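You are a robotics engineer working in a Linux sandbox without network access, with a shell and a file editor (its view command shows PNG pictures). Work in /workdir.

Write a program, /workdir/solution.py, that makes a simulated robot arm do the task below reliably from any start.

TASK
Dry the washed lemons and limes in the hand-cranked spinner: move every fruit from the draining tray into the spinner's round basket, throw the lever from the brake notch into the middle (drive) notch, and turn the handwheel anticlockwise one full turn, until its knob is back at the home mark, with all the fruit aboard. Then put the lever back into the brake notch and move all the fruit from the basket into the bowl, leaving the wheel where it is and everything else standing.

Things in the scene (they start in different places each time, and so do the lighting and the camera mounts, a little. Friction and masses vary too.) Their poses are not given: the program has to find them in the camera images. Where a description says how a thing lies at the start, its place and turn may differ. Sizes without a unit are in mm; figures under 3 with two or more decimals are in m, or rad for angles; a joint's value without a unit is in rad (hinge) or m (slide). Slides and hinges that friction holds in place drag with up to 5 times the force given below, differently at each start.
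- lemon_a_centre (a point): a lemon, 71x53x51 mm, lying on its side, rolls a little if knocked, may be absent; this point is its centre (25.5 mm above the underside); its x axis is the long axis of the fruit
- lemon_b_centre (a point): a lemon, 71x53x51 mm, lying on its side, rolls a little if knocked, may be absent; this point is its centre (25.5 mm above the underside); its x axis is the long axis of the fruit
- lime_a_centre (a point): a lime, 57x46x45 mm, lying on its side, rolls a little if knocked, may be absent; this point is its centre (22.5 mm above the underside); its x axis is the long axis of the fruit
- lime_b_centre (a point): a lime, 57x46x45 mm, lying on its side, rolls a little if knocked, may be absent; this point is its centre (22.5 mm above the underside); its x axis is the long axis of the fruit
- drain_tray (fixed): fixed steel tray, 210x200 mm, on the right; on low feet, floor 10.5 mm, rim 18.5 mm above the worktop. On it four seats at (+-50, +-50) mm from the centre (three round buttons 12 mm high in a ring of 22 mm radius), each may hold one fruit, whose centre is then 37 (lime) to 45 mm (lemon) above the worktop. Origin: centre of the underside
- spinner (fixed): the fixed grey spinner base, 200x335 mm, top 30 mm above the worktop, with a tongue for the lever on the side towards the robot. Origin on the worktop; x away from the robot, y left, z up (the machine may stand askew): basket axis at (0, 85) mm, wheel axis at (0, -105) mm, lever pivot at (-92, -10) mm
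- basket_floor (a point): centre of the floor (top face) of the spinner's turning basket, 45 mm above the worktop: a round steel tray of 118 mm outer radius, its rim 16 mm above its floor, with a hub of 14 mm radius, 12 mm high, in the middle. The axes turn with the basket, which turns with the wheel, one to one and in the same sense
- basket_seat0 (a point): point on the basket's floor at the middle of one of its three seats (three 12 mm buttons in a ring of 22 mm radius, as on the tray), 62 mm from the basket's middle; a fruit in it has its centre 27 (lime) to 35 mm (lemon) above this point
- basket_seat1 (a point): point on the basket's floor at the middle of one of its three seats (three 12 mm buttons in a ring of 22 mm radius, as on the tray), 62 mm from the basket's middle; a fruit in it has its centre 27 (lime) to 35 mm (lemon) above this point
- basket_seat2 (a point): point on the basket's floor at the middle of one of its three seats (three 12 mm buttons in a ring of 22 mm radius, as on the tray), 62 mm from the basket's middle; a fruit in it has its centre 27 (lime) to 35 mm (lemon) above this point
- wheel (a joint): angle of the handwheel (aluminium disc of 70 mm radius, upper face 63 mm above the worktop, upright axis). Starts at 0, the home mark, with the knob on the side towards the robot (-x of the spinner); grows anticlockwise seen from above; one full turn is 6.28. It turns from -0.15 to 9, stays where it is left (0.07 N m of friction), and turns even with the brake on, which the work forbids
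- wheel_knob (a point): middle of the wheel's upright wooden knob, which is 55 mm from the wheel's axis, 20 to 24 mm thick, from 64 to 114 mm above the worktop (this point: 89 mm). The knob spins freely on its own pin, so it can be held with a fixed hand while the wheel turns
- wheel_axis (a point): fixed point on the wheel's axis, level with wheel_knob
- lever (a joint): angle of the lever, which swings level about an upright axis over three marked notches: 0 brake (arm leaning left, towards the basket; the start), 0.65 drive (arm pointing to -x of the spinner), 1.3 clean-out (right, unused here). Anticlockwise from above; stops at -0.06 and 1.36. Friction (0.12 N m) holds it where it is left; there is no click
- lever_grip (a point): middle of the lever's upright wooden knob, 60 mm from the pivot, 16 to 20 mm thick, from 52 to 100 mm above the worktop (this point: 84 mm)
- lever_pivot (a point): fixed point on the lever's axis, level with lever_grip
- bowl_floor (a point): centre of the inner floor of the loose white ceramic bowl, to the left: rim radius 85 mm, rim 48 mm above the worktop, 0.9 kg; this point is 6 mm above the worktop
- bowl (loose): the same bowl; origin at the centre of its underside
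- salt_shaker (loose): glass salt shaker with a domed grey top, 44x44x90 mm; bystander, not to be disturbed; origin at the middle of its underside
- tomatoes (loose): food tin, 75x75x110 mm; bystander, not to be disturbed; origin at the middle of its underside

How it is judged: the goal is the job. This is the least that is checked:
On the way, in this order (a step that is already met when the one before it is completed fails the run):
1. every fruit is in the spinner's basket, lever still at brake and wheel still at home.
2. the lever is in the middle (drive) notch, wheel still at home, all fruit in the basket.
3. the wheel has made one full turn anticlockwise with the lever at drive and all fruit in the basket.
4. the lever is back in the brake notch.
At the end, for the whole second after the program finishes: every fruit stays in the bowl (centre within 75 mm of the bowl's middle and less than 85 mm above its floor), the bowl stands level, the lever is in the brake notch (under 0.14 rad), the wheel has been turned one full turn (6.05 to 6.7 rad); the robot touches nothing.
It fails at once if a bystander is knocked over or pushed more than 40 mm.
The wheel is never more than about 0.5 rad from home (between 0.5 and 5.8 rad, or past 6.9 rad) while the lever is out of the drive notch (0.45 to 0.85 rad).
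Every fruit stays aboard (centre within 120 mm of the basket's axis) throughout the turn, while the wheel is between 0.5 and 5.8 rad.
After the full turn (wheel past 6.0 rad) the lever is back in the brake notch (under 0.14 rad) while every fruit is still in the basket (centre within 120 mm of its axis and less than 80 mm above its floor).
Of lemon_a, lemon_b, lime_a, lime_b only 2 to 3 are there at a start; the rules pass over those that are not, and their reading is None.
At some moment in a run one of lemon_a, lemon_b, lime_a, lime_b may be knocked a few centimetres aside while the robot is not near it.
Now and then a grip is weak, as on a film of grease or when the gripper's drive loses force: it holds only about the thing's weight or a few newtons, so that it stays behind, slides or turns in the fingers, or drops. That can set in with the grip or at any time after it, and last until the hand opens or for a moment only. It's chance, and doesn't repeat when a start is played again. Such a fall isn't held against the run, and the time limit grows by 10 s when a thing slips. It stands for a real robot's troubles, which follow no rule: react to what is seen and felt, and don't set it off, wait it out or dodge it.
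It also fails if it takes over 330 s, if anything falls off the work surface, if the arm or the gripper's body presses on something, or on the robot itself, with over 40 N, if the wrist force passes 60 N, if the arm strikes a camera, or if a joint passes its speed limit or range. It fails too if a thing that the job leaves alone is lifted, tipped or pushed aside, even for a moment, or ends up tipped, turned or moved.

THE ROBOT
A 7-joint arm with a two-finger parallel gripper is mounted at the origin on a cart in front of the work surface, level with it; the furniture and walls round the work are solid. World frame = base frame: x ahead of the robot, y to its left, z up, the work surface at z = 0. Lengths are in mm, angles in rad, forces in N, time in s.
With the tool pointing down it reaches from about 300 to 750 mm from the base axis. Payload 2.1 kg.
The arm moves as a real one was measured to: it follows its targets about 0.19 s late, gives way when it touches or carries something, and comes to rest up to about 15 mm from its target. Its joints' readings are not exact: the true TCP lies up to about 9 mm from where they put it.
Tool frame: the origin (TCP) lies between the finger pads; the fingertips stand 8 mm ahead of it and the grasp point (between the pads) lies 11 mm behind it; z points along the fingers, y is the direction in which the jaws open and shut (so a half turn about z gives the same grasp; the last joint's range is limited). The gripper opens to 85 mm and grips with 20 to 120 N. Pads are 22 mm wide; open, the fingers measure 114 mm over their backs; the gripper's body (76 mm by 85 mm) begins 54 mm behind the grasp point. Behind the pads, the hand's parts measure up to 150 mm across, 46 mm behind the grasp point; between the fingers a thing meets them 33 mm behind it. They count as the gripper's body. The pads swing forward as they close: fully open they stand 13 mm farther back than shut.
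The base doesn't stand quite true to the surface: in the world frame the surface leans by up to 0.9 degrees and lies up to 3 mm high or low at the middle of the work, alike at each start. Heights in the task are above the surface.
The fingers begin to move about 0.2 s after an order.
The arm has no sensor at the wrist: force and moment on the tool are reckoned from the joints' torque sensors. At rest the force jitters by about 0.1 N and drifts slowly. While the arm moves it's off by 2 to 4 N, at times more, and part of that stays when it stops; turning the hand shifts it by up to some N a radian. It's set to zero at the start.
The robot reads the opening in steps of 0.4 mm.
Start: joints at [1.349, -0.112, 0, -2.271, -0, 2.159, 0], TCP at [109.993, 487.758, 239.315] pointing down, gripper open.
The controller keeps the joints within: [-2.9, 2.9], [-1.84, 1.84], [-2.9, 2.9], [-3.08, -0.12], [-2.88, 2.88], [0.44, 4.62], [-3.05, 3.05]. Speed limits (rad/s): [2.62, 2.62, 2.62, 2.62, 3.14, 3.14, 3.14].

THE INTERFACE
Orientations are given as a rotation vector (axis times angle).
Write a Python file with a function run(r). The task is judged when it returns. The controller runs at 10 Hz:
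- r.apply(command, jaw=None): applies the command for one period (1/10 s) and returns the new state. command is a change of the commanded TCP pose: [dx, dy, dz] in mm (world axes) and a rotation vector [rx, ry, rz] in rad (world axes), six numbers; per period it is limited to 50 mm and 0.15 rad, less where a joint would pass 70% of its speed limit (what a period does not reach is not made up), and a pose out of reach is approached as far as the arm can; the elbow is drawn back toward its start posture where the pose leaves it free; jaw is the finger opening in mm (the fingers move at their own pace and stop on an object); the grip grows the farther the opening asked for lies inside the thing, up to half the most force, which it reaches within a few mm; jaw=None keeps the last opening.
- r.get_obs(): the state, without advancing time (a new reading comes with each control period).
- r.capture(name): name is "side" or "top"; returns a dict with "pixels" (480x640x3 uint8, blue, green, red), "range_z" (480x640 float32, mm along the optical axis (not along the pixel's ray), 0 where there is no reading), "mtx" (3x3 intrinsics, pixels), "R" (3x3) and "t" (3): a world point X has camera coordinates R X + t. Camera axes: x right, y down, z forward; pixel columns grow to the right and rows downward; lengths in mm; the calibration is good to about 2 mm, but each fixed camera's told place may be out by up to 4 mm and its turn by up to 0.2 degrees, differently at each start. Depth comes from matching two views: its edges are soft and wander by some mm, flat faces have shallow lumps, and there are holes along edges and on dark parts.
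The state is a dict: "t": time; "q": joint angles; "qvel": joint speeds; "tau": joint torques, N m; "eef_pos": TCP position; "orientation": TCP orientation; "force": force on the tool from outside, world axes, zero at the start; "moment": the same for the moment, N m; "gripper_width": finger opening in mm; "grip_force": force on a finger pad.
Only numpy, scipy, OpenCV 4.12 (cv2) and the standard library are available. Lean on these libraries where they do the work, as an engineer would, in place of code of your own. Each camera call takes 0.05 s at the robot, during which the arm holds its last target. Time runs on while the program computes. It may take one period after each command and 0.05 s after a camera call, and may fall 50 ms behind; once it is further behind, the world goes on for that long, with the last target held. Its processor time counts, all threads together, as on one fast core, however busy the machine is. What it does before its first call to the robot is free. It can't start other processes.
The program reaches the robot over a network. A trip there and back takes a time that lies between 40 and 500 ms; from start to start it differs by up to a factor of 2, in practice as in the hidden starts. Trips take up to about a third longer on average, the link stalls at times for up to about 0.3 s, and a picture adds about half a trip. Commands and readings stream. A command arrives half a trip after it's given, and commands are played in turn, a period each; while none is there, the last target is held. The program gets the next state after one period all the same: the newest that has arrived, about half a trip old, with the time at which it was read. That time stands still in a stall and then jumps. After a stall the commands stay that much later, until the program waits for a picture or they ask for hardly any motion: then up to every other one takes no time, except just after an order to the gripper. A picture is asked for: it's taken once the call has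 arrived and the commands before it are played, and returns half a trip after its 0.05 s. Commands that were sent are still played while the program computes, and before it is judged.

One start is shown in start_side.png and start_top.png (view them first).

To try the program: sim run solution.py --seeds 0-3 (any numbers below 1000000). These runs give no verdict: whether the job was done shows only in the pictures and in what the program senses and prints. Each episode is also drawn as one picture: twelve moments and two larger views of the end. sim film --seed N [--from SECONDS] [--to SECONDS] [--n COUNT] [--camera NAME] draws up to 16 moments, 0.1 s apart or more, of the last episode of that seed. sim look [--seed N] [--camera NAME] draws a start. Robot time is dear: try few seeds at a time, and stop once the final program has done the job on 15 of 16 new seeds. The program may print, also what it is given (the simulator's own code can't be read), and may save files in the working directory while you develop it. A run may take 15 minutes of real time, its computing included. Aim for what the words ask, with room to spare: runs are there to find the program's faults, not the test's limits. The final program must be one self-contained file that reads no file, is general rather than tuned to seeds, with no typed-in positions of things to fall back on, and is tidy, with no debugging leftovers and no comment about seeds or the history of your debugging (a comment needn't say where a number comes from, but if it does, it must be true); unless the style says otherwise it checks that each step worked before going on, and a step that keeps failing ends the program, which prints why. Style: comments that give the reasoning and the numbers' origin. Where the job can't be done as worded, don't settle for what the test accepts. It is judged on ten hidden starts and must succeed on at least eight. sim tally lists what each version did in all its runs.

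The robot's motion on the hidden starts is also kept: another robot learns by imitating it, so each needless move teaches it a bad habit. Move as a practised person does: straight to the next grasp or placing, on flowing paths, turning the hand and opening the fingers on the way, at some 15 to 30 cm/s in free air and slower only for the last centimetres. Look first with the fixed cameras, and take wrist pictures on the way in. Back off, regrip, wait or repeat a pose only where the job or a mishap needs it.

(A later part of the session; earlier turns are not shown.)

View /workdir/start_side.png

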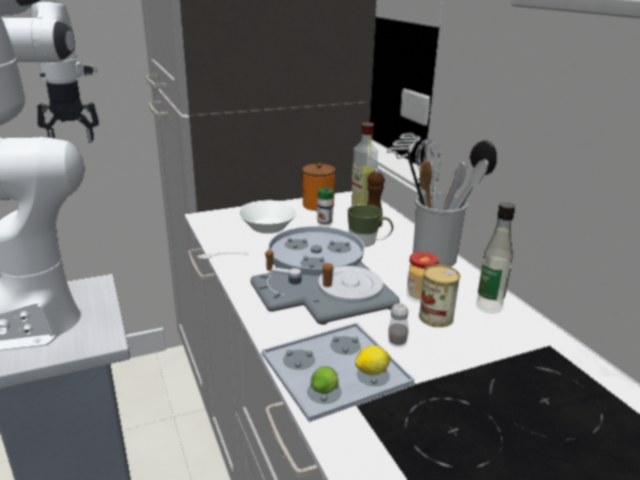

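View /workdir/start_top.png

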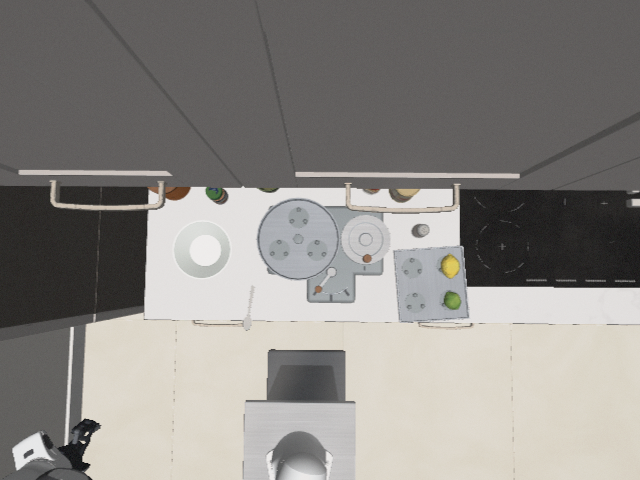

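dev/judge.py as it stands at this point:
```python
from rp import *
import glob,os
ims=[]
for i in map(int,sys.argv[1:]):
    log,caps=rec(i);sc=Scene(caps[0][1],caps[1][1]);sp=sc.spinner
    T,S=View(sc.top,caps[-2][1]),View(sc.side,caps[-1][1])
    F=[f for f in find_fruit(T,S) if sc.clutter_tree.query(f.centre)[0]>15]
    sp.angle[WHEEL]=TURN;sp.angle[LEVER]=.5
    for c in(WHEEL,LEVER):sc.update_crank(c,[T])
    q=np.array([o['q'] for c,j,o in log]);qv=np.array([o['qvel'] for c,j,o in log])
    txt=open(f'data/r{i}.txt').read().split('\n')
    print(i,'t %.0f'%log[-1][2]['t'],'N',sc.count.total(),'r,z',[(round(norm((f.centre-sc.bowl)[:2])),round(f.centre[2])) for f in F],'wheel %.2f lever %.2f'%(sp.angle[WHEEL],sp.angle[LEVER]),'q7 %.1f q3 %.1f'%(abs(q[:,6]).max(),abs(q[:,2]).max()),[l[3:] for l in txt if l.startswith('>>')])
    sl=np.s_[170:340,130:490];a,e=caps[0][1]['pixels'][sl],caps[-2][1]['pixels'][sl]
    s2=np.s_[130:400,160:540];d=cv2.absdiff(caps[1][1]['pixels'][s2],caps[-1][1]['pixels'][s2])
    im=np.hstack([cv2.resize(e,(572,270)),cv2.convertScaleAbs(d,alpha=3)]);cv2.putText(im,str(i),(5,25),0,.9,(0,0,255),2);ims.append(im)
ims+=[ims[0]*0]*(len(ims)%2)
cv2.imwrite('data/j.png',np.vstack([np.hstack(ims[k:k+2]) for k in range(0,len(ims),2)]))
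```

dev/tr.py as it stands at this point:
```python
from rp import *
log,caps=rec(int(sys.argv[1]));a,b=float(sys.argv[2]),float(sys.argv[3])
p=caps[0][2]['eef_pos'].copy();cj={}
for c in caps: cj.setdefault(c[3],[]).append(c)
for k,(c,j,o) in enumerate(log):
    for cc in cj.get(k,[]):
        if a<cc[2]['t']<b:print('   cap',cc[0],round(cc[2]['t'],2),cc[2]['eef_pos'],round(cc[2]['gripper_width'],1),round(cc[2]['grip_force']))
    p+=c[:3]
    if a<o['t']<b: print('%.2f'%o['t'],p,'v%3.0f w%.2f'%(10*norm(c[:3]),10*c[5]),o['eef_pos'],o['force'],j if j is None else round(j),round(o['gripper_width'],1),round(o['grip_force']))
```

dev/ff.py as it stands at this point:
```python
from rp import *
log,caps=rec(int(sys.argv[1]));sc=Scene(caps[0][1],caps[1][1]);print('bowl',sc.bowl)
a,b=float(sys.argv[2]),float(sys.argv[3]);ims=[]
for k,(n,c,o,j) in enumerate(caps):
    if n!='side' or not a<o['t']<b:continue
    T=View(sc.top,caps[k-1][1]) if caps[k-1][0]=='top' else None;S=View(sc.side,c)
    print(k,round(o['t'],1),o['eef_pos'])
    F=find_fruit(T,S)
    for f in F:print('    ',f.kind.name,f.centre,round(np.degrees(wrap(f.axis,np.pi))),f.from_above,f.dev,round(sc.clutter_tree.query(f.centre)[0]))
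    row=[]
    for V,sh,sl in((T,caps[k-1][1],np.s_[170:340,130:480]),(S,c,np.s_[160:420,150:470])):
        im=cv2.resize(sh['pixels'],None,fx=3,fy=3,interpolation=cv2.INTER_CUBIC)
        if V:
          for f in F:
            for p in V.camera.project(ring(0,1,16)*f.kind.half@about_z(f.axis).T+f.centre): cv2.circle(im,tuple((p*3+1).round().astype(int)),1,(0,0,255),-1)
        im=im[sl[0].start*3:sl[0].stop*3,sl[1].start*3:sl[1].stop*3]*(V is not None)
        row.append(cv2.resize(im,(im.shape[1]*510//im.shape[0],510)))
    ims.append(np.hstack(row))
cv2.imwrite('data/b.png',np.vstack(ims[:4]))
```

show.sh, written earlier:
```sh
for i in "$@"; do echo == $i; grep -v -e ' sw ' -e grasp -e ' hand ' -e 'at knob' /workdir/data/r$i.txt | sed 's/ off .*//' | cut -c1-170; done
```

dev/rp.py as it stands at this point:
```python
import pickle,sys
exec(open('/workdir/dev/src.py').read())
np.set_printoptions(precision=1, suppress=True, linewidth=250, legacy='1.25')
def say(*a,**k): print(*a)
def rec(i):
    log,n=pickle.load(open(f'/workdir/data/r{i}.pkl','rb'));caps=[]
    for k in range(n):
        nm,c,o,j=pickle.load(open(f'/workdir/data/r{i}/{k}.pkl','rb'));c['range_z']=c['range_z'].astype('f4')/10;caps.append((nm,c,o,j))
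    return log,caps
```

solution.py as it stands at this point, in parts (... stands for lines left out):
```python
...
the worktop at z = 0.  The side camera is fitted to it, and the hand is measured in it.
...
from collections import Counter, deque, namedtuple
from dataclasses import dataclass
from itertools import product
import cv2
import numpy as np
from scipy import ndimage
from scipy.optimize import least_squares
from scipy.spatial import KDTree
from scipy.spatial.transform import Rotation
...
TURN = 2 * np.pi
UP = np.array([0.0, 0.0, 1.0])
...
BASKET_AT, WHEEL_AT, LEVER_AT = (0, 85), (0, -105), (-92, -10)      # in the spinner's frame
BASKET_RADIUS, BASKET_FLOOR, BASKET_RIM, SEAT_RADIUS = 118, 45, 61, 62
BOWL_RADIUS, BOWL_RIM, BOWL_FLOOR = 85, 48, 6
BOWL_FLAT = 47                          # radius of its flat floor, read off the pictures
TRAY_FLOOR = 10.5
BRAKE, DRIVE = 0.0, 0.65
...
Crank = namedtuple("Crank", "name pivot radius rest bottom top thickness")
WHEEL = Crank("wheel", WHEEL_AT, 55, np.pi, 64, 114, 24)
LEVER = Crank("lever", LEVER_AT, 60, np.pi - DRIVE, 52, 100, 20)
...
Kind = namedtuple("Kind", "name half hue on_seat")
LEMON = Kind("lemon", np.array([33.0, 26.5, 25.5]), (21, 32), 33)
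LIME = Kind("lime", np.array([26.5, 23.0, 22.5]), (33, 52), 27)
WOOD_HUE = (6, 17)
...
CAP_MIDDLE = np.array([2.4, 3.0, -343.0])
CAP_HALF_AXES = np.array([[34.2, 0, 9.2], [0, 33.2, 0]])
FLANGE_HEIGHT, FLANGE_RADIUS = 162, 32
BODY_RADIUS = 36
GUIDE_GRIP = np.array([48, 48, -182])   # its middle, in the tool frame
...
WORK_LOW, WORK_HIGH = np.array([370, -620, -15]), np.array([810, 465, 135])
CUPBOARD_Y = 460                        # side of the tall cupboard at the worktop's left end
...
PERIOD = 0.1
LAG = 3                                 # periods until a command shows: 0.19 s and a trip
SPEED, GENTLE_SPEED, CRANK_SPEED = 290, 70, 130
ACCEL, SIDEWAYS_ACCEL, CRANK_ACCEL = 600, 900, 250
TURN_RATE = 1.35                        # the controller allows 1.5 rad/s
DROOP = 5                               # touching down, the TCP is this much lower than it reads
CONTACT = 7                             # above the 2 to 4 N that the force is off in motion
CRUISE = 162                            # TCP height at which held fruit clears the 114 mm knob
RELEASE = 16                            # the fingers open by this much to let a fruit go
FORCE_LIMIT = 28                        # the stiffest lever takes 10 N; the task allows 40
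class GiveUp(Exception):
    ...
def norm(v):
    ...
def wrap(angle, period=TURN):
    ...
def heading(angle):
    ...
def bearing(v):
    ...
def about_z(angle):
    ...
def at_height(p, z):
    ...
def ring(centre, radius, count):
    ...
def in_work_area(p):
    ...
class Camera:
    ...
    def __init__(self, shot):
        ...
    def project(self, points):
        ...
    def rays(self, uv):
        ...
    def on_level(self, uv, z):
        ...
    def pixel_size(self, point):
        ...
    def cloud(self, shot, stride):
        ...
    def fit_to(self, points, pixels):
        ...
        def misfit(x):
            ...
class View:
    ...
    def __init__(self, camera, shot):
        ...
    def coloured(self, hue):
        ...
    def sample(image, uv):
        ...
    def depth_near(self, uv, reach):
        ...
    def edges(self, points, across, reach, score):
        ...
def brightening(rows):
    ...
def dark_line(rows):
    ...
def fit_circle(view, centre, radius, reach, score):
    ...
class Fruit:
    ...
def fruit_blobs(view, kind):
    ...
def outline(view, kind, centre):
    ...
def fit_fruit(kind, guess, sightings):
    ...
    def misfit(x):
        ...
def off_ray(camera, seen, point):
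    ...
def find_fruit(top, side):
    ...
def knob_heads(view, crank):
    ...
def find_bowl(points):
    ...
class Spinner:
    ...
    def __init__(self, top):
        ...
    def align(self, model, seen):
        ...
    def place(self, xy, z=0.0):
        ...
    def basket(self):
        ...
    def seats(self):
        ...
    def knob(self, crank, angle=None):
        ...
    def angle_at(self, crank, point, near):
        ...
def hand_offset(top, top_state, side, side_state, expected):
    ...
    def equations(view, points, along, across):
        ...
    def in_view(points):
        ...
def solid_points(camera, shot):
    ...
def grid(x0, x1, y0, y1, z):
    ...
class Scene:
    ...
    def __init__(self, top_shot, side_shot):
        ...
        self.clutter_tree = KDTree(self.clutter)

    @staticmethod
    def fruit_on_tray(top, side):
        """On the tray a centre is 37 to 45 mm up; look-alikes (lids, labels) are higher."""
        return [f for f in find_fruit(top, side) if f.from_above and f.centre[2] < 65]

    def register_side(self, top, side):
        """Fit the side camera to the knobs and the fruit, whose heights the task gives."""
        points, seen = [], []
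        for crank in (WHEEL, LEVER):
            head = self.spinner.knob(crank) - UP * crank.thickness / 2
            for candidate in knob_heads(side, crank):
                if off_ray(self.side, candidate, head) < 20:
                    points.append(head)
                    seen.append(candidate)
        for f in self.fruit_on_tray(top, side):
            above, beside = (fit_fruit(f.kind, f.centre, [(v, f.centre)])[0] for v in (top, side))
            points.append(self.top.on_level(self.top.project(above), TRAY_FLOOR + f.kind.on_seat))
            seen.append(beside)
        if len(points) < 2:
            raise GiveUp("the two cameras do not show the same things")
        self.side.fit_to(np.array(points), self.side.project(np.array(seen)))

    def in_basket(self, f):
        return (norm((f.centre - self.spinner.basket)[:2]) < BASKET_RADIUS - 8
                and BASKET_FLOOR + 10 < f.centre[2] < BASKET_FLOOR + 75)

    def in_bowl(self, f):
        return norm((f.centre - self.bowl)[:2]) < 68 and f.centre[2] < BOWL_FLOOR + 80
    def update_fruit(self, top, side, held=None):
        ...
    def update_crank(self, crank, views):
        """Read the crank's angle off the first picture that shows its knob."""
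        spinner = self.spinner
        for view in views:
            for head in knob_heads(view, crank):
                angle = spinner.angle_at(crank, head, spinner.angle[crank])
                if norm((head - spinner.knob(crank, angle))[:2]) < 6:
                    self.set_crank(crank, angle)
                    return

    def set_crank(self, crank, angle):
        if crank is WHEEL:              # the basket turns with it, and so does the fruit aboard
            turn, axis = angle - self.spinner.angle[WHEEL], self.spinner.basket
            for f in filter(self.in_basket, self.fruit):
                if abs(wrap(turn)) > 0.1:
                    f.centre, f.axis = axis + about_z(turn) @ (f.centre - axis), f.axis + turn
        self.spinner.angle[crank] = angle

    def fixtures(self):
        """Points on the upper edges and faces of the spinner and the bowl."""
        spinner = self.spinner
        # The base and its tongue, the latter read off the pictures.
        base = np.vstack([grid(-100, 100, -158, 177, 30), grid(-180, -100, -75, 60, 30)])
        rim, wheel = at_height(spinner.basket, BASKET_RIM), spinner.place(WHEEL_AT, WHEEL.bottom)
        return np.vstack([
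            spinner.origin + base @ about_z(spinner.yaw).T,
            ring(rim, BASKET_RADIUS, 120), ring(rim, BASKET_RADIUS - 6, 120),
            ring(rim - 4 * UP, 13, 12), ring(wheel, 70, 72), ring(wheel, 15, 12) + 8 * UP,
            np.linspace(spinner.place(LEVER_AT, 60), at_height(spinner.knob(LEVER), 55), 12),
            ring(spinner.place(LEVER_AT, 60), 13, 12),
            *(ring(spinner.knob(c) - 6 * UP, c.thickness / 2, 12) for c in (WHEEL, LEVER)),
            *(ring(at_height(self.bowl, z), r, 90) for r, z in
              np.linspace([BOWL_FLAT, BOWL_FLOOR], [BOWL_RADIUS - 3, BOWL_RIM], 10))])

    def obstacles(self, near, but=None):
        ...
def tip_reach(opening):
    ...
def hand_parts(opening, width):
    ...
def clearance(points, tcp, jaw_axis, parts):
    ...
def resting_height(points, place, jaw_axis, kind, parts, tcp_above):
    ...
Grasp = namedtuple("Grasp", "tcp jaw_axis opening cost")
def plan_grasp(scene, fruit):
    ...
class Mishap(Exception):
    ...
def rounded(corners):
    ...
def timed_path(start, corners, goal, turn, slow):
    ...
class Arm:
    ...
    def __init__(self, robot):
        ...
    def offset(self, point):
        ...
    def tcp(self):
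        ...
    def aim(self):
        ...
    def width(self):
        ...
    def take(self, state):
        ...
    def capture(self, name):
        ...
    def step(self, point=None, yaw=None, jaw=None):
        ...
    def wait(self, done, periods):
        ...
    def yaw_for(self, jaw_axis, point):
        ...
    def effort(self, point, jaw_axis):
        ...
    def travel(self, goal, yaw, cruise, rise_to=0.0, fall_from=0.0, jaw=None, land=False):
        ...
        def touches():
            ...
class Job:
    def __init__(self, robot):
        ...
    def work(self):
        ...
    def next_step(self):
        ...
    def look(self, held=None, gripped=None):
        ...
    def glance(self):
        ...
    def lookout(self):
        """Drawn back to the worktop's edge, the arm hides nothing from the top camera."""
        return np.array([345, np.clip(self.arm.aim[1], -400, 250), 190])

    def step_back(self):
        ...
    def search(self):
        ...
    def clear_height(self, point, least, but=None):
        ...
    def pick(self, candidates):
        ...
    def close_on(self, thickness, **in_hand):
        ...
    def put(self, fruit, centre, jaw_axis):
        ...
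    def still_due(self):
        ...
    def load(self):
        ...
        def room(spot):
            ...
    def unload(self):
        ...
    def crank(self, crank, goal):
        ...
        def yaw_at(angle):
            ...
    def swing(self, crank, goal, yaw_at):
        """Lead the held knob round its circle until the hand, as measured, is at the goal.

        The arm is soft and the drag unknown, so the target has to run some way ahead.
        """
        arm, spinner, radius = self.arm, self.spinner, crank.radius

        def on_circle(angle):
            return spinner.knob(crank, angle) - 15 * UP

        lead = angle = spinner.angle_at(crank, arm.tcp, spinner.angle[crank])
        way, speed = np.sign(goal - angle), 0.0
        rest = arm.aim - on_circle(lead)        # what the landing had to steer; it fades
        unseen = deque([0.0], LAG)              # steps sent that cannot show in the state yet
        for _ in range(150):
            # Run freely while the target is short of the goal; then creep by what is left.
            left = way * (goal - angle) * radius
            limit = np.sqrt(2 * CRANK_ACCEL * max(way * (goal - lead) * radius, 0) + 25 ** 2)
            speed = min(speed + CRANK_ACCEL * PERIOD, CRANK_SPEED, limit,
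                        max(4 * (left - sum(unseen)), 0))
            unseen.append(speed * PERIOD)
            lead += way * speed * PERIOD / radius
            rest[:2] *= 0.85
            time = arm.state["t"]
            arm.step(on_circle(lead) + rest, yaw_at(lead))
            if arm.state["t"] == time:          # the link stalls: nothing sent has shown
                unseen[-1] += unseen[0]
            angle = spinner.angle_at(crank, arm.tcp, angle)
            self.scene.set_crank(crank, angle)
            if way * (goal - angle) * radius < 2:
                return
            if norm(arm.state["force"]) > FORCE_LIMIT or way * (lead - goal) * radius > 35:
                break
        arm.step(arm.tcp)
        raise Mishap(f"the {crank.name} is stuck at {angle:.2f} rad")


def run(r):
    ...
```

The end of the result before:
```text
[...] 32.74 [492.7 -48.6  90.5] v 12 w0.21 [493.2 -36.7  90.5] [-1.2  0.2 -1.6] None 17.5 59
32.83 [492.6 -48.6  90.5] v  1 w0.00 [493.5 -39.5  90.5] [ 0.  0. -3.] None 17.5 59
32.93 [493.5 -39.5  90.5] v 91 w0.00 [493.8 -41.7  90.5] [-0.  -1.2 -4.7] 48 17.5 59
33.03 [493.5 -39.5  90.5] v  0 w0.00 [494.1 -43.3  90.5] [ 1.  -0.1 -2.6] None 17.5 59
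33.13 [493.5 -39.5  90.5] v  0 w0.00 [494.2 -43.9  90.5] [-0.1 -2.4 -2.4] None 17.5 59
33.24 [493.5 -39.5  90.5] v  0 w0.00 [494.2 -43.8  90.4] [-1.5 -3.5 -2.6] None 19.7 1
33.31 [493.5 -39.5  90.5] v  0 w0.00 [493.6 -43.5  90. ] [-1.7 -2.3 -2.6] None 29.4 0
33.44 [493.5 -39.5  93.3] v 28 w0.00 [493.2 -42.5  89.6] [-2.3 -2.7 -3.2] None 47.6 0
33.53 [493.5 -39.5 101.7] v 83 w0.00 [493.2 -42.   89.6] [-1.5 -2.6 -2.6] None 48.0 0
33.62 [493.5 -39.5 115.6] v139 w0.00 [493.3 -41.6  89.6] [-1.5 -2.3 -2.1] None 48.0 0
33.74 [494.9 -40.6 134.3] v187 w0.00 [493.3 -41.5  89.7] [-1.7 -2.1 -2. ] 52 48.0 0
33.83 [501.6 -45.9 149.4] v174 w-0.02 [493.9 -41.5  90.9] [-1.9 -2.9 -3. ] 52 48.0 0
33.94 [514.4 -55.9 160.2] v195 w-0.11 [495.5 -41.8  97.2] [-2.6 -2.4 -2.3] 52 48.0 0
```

```bash
cd /workdir; python3 - <<'E'
s=open('dev/src.py').read()
def rep(a,b):
    global s
    assert s.count(a)>=1,a
    s=s.replace(a,b)
def between(a,b,new):
    global s
    i=s.index(a);j=s.index(b,i);s=s[:i]+new+s[j:]
rep("unseen = deque([0.0], LAG)  ","unseen = deque([0.0], LAG + 2)")
between("    def register_side","        for f in self.fruit_on_tray(top, side):",'''    def register_side(self, top, side):
        """Fit the side camera to the knobs and the fruit, whose heights the task gives."""
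        knobs = {}
        for crank in (WHEEL, LEVER):
            head = self.spinner.knob(crank) - UP * crank.thickness / 2
            for candidate in knob_heads(side, crank):
                if off_ray(self.side, candidate, head) < 20:
                    knobs[crank] = head, self.side.project(candidate)
        pairs = list(knobs.values())
''')
between("            points.append(self.top.on_level(self.top.project(above)","    def in_basket",'''            centre = self.top.on_level(self.top.project(above), TRAY_FLOOR + f.kind.on_seat)
            pairs.append((centre, self.side.project(beside)))
        if len(pairs) < 2:
            raise GiveUp("the two cameras do not show the same things")
        self.side.fit_to(*map(np.array, zip(*pairs)))
        # From the side, half a pixel left over is 0.04 rad of a crank; it is taken off later.
        self.knob_bias = {(self.side, crank): self.side.on_level(pixel, head[2]) - head
                          for crank, (head, pixel) in knobs.items()}

''')
between("            for head in knob_heads(view, crank):\n                angle","    def fixtures",'''            for head in knob_heads(view, crank):
                head = head - self.knob_bias.get((view.camera, crank), 0)
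                angle = spinner.angle_at(crank, head, spinner.angle[crank])
                if norm((head - spinner.knob(crank, angle))[:2]) < 6:
                    self.set_crank(crank, angle)
                    return

    def set_crank(self, crank, angle):
        if crank is WHEEL:              # the basket turns with it, and so does the fruit aboard
            turn, axis = angle - self.spinner.angle[WHEEL], self.spinner.basket
            for f in filter(self.in_basket, self.fruit):
                f.centre, f.axis = axis + about_z(turn) @ (f.centre - axis), f.axis + turn
        self.spinner.angle[crank] = angle

''')
rep("np.array([345, np.clip","np.array([325, np.clip")
open('dev/src.py','w').write(s)
E
cat > dev/inj.py <<'E'

# fault injection: PLAN maps the number of the grip to the steps after which the hand lets go
_S=dict(n=0,k=None,close=None,left=0,last=85)
def HOOK(rec,c,jaw):
    S=_S
    if jaw is not None:
        if jaw<30 and S['last']>=30: S['n']+=1; S['k']=PLAN.get(S['n']); S['close']=jaw
        else: S['k']=None; S['left']=0
        S['last']=jaw; return c,jaw
    if S['k'] is not None:
        S['k']-=1
        if S['k']<0:
            S['k']=None; S['left']=4 if S['close']>10 else 6; say('!! inject at grip',S['n'],rec.r.get_obs()['t'],rec.r.get_obs()['eef_pos'])
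            return c,rec.r.get_obs()['gripper_width']+(10 if S['close']>10 else 20)
    if S['left']:
        S['left']-=1
        if not S['left']: return c,S['close']
    return c,jaw
E
t(){ (cat dev/inj.py; echo "PLAN=$2") > dev/inj$1.py; cat dev/src.py dev/rec.py dev/inj$1.py > dev/t$1_.py; sim run dev/t$1_.py --seeds $1 | grep -v drawn; }
t 4 "{1:0,2:7,5:8,6:14,9:9}"; t 5 "{1:11,3:15,7:6}";  sh dev/show.sh 11 12 | grep -v -e 'look miss' -e closed -e travel; python3 dev/judge.py 11 12
```

View /workdir/data/j.png

```text
seed 4: ran (82.8 s, 0.17 s of it while the program computed)
  peaks (forces smoothed over 0.04 s; joint_speed as a share of its limit): {'wrist_N': 13.34, 'joint_speed': 0.54}
  printed:
    load the basket: it slipped out of the fingers
    load the basket: it slipped out of the fingers
    fill the bowl: it slipped out of the fingers
    fill the bowl: a finger met something on the way down
    done
    record 11 end 81.0
1 run
seed 5: ran (21.26 s, 0.12 s of it while the program computed)
  peaks (forces smoothed over 0.04 s; joint_speed as a share of its limit): {'wrist_N': 8.9, 'joint_speed': 0.34}
  printed:
    load the basket: it slipped out of the fingers
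    find all the fruit: a fruit is nowhere to be seen
    find all the fruit: a fruit is nowhere to be seen
    find all the fruit: a fruit is nowhere to be seen
    find all the fruit: a fruit is nowhere to be seen
    find all the fruit: a fruit is nowhere to be seen
    find all the fruit: a fruit is nowhere to be seen
    find all the fruit: a fruit is nowhere to be seen
    find all the fruit: a fruit is nowhere to be seen
    find all the fruit: a fruit is nowhere to be seen
    find all the fruit: a fruit is nowhere to be seen
    stopped: the step 'find all the fruit' keeps failing
    record 12 end 19.5
1 run
== 11
0.3 load the basket [0.0, 0.0] [('lemon', 534, -405, 44, True), ('lime', 426, -315, 37, True)]
   held [-2.3  1.5  1. ] 42.408 60.01008002087474
!! inject at grip 1 6.8833 [ 429.  -321.6   34.8]
>> load the basket: it slipped out of the fingers
10.1 load the basket [-0.002, 0.011] [('lemon', 534, -405, 44, True), ('lime', 426, -315, 37, True)]
   held [-2.2  0.9  0.1] 42.78 63.289919374510646
!! inject at grip 2 13.775 [ 436.6 -322.9   64.6]
>> load the basket: it slipped out of the fingers
17.2 load the basket [-0.002, 0.012] [('lemon', 534, -405, 44, True), ('lime', 674, -192, 22, True)]
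   held [-0.7  1.6 -1.9] 49.848 62.066379357129335
   put True [1.5 2.7 1.8] 49.848 [3.3 3.9 0.4]
24.7 load the basket [0.004, 0.008] [('lime', 674, -191, 22, True), ('lemon', 585, 43, 82, False)]
   held [2.5 2.9 2.1] 46.5 35.1518476192723
   put True [ 2.4 -0.7  1.4] 45.384 [ 5.4  3.4 -1. ]
31.8 lever to drive [0.004, 0.012] [('lemon', 584, 45, 80, True), ('lime', 686, 81, 76, False)]
!! inject at grip 5 35.6167 [472.2  38.3  89.2]
38.2 turn the wheel [0.004, 0.617] [('lemon', 585, 46, 79, True), ('lime', 688, 80, 71, True)]
!! inject at grip 6 42.225 [ 591.8 -155.3  102.2]
45.9 lever to brake [6.251, 0.636] [('lemon', 584, 47, 79, True), ('lime', 688, 78, 71, True)]
50.9 fill the bowl [6.285, 0.031] [('lemon', 585, 46, 79, True), ('lime', 688, 80, 71, True)]
   held [ 0.5  2.3 -0.5] 49.848 60.57266897521913
   put True [-2.1 -0.8  2. ] 49.476 [2.6 3.  1.7]
57.3 fill the bowl [6.258, 0.068] [('lime', 688, 79, 71, True), ('lemon', 568, 331, 38, False)]
   held [ 0.5  0.6 -0.1] 45.756 61.17368464476385
!! inject at grip 9 61.9417 [691.5 103.8 139.9]
>> fill the bowl: it slipped out of the fingers
65.6 fill the bowl [6.214, 0.068] [('lemon', 574, 329, 37, True), ('lime', 588, 223, 22, True)]
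>> fill the bowl: a finger met something on the way down
71.9 fill the bowl [6.215, 0.068] [('lemon', 574, 329, 37, True), ('lime', 587, 224, 21, True)]
   held [-1.1 -3.3  1.3] 41.291999999999994 60.50512495741714
   put True [-4.5  0.9  3.9] 40.919999999999995 [4.6 3.3 0.6]
78.5 check the result [6.214, 0.068] [('lemon', 574, 329, 39, True), ('lime', 547, 385, 44, False)]
>> done
== 12
0.5 load the basket [0.0, 0.0] [('lemon', 523, -427, 43, True), ('lime', 420, -329, 38, True)]
   held [-2.   4.1  0.6] 42.408 61.16254983237013
!! inject at grip 1 7.9417 [ 464.1 -277.   156.7]
>> load the basket: it slipped out of the fingers
11.4 find all the fruit [-0.006, 0.008] [('lemon', 523, -427, 43, True)]
>> find all the fruit: a fruit is nowhere to be seen
12.2 find all the fruit [-0.007, 0.007] [('lemon', 523, -427, 43, True)]
>> find all the fruit: a fruit is nowhere to be seen
13.0 find all the fruit [-0.007, 0.007] [('lemon', 523, -427, 43, True)]
>> find all the fruit: a fruit is nowhere to be seen
13.8 find all the fruit [-0.007, 0.006] [('lemon', 523, -427, 43, True)]
>> find all the fruit: a fruit is nowhere to be seen
14.6 find all the fruit [-0.007, 0.008] [('lemon', 523, -427, 43, True)]
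>> find all the fruit: a fruit is nowhere to be seen
15.5 find all the fruit [-0.007, 0.006] [('lemon', 523, -427, 43, True)]
>> find all the fruit: a fruit is nowhere to be seen
16.3 find all the fruit [-0.006, 0.008] [('lemon', 523, -427, 43, True)]
>> find all the fruit: a fruit is nowhere to be seen
17.1 find all the fruit [-0.006, 0.008] [('lemon', 523, -427, 43, True)]
>> find all the fruit: a fruit is nowhere to be seen
17.9 find all the fruit [-0.006, 0.007] [('lemon', 523, -427, 43, True)]
>> find all the fruit: a fruit is nowhere to be seen
18.7 find all the fruit [-0.006, 0.007] [('lemon', 523, -427, 43, True)]
>> find all the fruit: a fruit is nowhere to be seen
19.5 find all the fruit [-0.007, 0.007] [('lemon', 523, -427, 43, True)]
>> stopped: the step 'find all the fruit' keeps failing
11 t 81 N 2 r,z [(27, 33), (33, 30)] wheel 6.21 lever 0.07 q7 2.2 q3 0.6 ['load the basket: it slipped out of the fingers', 'load the basket: it slipped out of the fingers', 'fill the bowl: it slipped out of the fingers', 'fill the bowl: a finger met something on the way down', 'done']
12 t 11 N 2 r,z [(740, 43)] wheel 6.28 lever 0.01 q7 0.6 q3 0.6 ['load the basket: it slipped out of the fingers', 'find all the fruit: a fruit is nowhere to be seen', 'find all the fruit: a fruit is nowhere to be seen', 'find all the fruit: a fruit is nowhere to be seen', 'find all the fruit: a fruit is nowhere to be seen', 'find all the fruit: a fruit is nowhere to be seen', 'find all the fruit: a fruit is nowhere to be seen', 'find all the fruit: a fruit is nowhere to be seen', 'find all the fruit: a fruit is nowhere to be seen', 'find all the fruit: a fruit is nowhere to be seen', 'find all the fruit: a fruit is nowhere to be seen', "stopped: the step 'find all the fruit' keeps failing"]
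```

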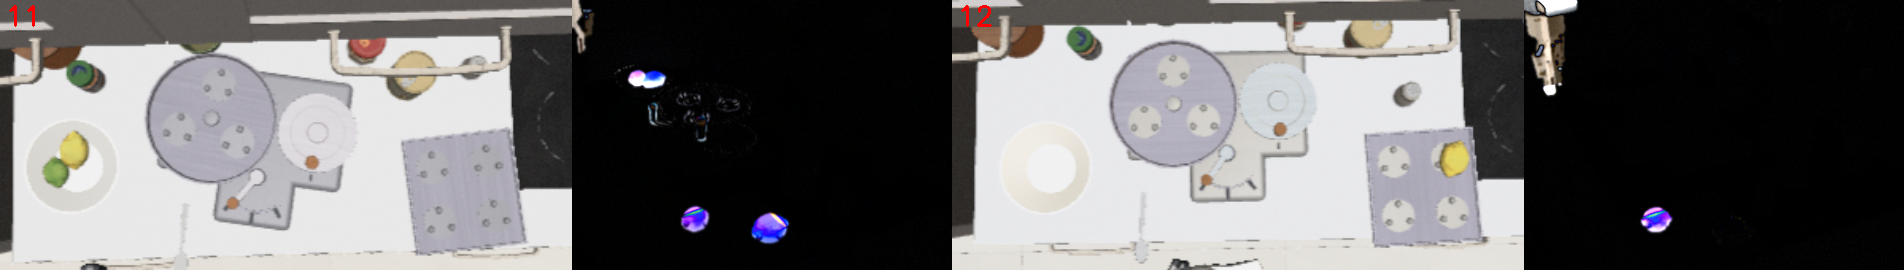

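```bash
cd /workdir; sim film --seed 5 --from 8.0 --to 10.2 --n 12; grep -A12 '^65.6' data/r11.txt | cut -c1-200; python3 dev/tr.py 11 67.8 70; python3 dev/ff.py 11 65 75
```

View /workdir/pics/part_2_5.png

View /workdir/data/b.png

```text
picture: /workdir/pics/part_2_5.png
65.6 fill the bowl [6.214, 0.068] [('lemon', 574, 329, 37, True), ('lime', 588, 223, 22, True)]
   grasp Grasp(tcp=array([587.6, 223.5,  20.2]), jaw_axis=0.4159486747998751, opening=76.56023023552416, cost=13.190560017758017)
   travel 65.57 False [327.4 250.3 190.7] [587.6 223.5  83. ] yaw -1.15 by -1.16 17 off [-6.4  3.6 -3.3]
   travel 67.49 True [591.2 224.9  83. ] [587.6 223.5  20.2] yaw -1.15 by 0.00 9 off [-6.4  3.4 -3.4]
>> fill the bowl: a finger met something on the way down
   travel 68.99 False [591.1 225.   29.6] [325. 225. 190.] yaw -1.15 by 0.00 18 off [-5.4  4.  -2.3]
   look miss [ 4.2 -1.  -2.9] v 0
   hand [334.5 220.  189.5] True [-4.7  4.2 -2.3] [35, 0, 15] [36, 0, 15] [0.5 0.  0.5]
71.9 fill the bowl [6.215, 0.068] [('lemon', 574, 329, 37, True), ('lime', 587, 224, 21, True)]
   grasp Grasp(tcp=array([587.4, 223.5,  14.7]), jaw_axis=3.3895122310876507, opening=77.0, cost=11.31891776211455)
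   travel 71.88 False [327.2 226.4 190. ] [587.4 223.5  83. ] yaw -1.32 by -0.17 16 off [-6.3  3.6 -3.3]
   travel 73.7 True [590.9 224.9  83. ] [587.4 223.5  14.7] yaw -1.32 by 0.00 9 off [-6.4  3.4 -3.4]
   look miss [-2.7 -3.8  0.1] v 1
67.89 [597.6 221.4  52.2] v115 w0.00 [592.3 216.5  81.6] [4.1 3.8 0.7] None 76.6 0
67.98 [597.6 221.4  45.1] v 71 w0.00 [592.9 216.4  78. ] [5.  4.3 0.7] None 76.6 0
68.09 [597.6 221.4  38.7] v 64 w0.00 [593.4 216.4  68.3] [3.2 3.6 0.9] None 76.6 0
68.19 [597.6 221.5  32.3] v 64 w0.00 [593.1 216.2  56.4] [3.1 2.8 0.2] None 76.6 0
68.29 [597.6 221.5  26.1] v 62 w0.00 [592.5 216.   45.4] [3.4 4.5 1.1] None 76.6 0
68.39 [597.6 221.5  23.6] v 25 w0.00 [592.  215.8  37. ] [3.4 3.2 0.9] None 76.6 0
68.49 [597.6 221.5  23.6] v  0 w0.00 [592.2 216.   32.9] [-2.2  1.8 14.2] None 76.6 6
68.59 [597.6 221.5  33. ] v 94 w0.00 [592.9 216.3  33. ] [ 3.8  4.7 10.1] None 76.6 5
68.69 [597.6 221.5  33. ] v  0 w0.00 [593.1 216.3  33.1] [1.8 4.6 8.7] 97 76.6 4
68.79 [597.6 221.5  33. ] v  0 w0.00 [593.2 216.3  33.4] [1.4 3.9 6. ] None 76.6 3
68.89 [597.6 221.5  33. ] v  0 w0.00 [593.2 216.3  33.3] [0.6 3.3 5.5] None 76.6 3
68.99 [597.6 221.5  33. ] v  0 w0.00 [593.1 216.6  33.2] [3.8 5.1 0.7] None 85.2 0
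69.09 [597.6 221.6  35.9] v 29 w0.00 [592.9 217.3  33.2] [4.7 4.5 0.3] None 85.6 0
69.18 [597.6 221.6  44.5] v 87 w0.00 [592.7 217.8  33.1] [4.9 4.6 0.6] None 85.6 0
69.29 [597.6 221.5  58.9] v144 w0.00 [592.6 218.1  33.1] [4.7 4.4 0.5] None 85.6 0
69.39 [597.6 221.4  79.1] v202 w0.00 [593.4 218.5  33.8] [4.1 4.3 0.7] None 85.6 0
69.49 [595.7 221.3 104.4] v253 w0.00 [596.2 219.6  37.6] [ 3.8  3.  -1.1] None 85.6 0
69.59 [586.3 221.2 127.1] v246 w0.00 [599.2 220.9  47.4] [ 3.1  4.7 -2.2] None 85.6 0
69.69 [568.8 221.1 146.1] v259 w0.00 [600.6 222.   64.9] [ 4.2  5.3 -2.6] None 85.6 0
69.79 [544.3 221.1 160.5] v284 w0.00 [600.1 223.3  89.1] [ 3.5  3.2 -0.6] None 85.6 0
69.89 [517.3 221.1 169.7] v285 w0.00 [595.9 225.2 115.6] [ 5.6  3.5 -0.9] None 85.6 0
69.99 [489.3 221.3 175.6] v286 w0.00 [584.  226.5 138.4] [6.1 3.5 1.2] None 85.6 0
bowl [547. 343.   0.]
42 65.2 [336.3 243.1 190.8]
     lemon [574.5 329.3  36.9] -30 True (array([1. , 0.8]), array([-1.1, -1.1])) 113
     lime [587.7 223.1  22.8] 10 True (array([0.8]), array([-4.2]), 'top') 122
44 65.6 [336.3 243.1 190.8]
     lemon [574.3 329.2  37. ] -29 True (array([0.9, 0.8]), array([-1. , -1.1])) 113
     lime [587.6 223.5  22.1] 9 True (array([0.8]), array([-4.2]), 'top') 122
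45 67.5 [589.2 215.4  84.5]
     lemon [566.1 335.5  36.2] 73 False (array([0.6]), array([-4.1]), 'side') 122
47 71.9 [334.5 220.  189.5]
     lemon [574.4 329.   37. ] -30 True (array([0.9, 0.8]), array([-1. , -1.1])) 113
     lime [587.4 223.5  20.6] 14 True (array([0.8]), array([-4.2]), 'top') 122
48 73.7 [589.1 215.4  83.5]
     lemon [563.2 322.2  40.7] -51 False (array([0.5]), array([-5.3]), 'side') 122
```

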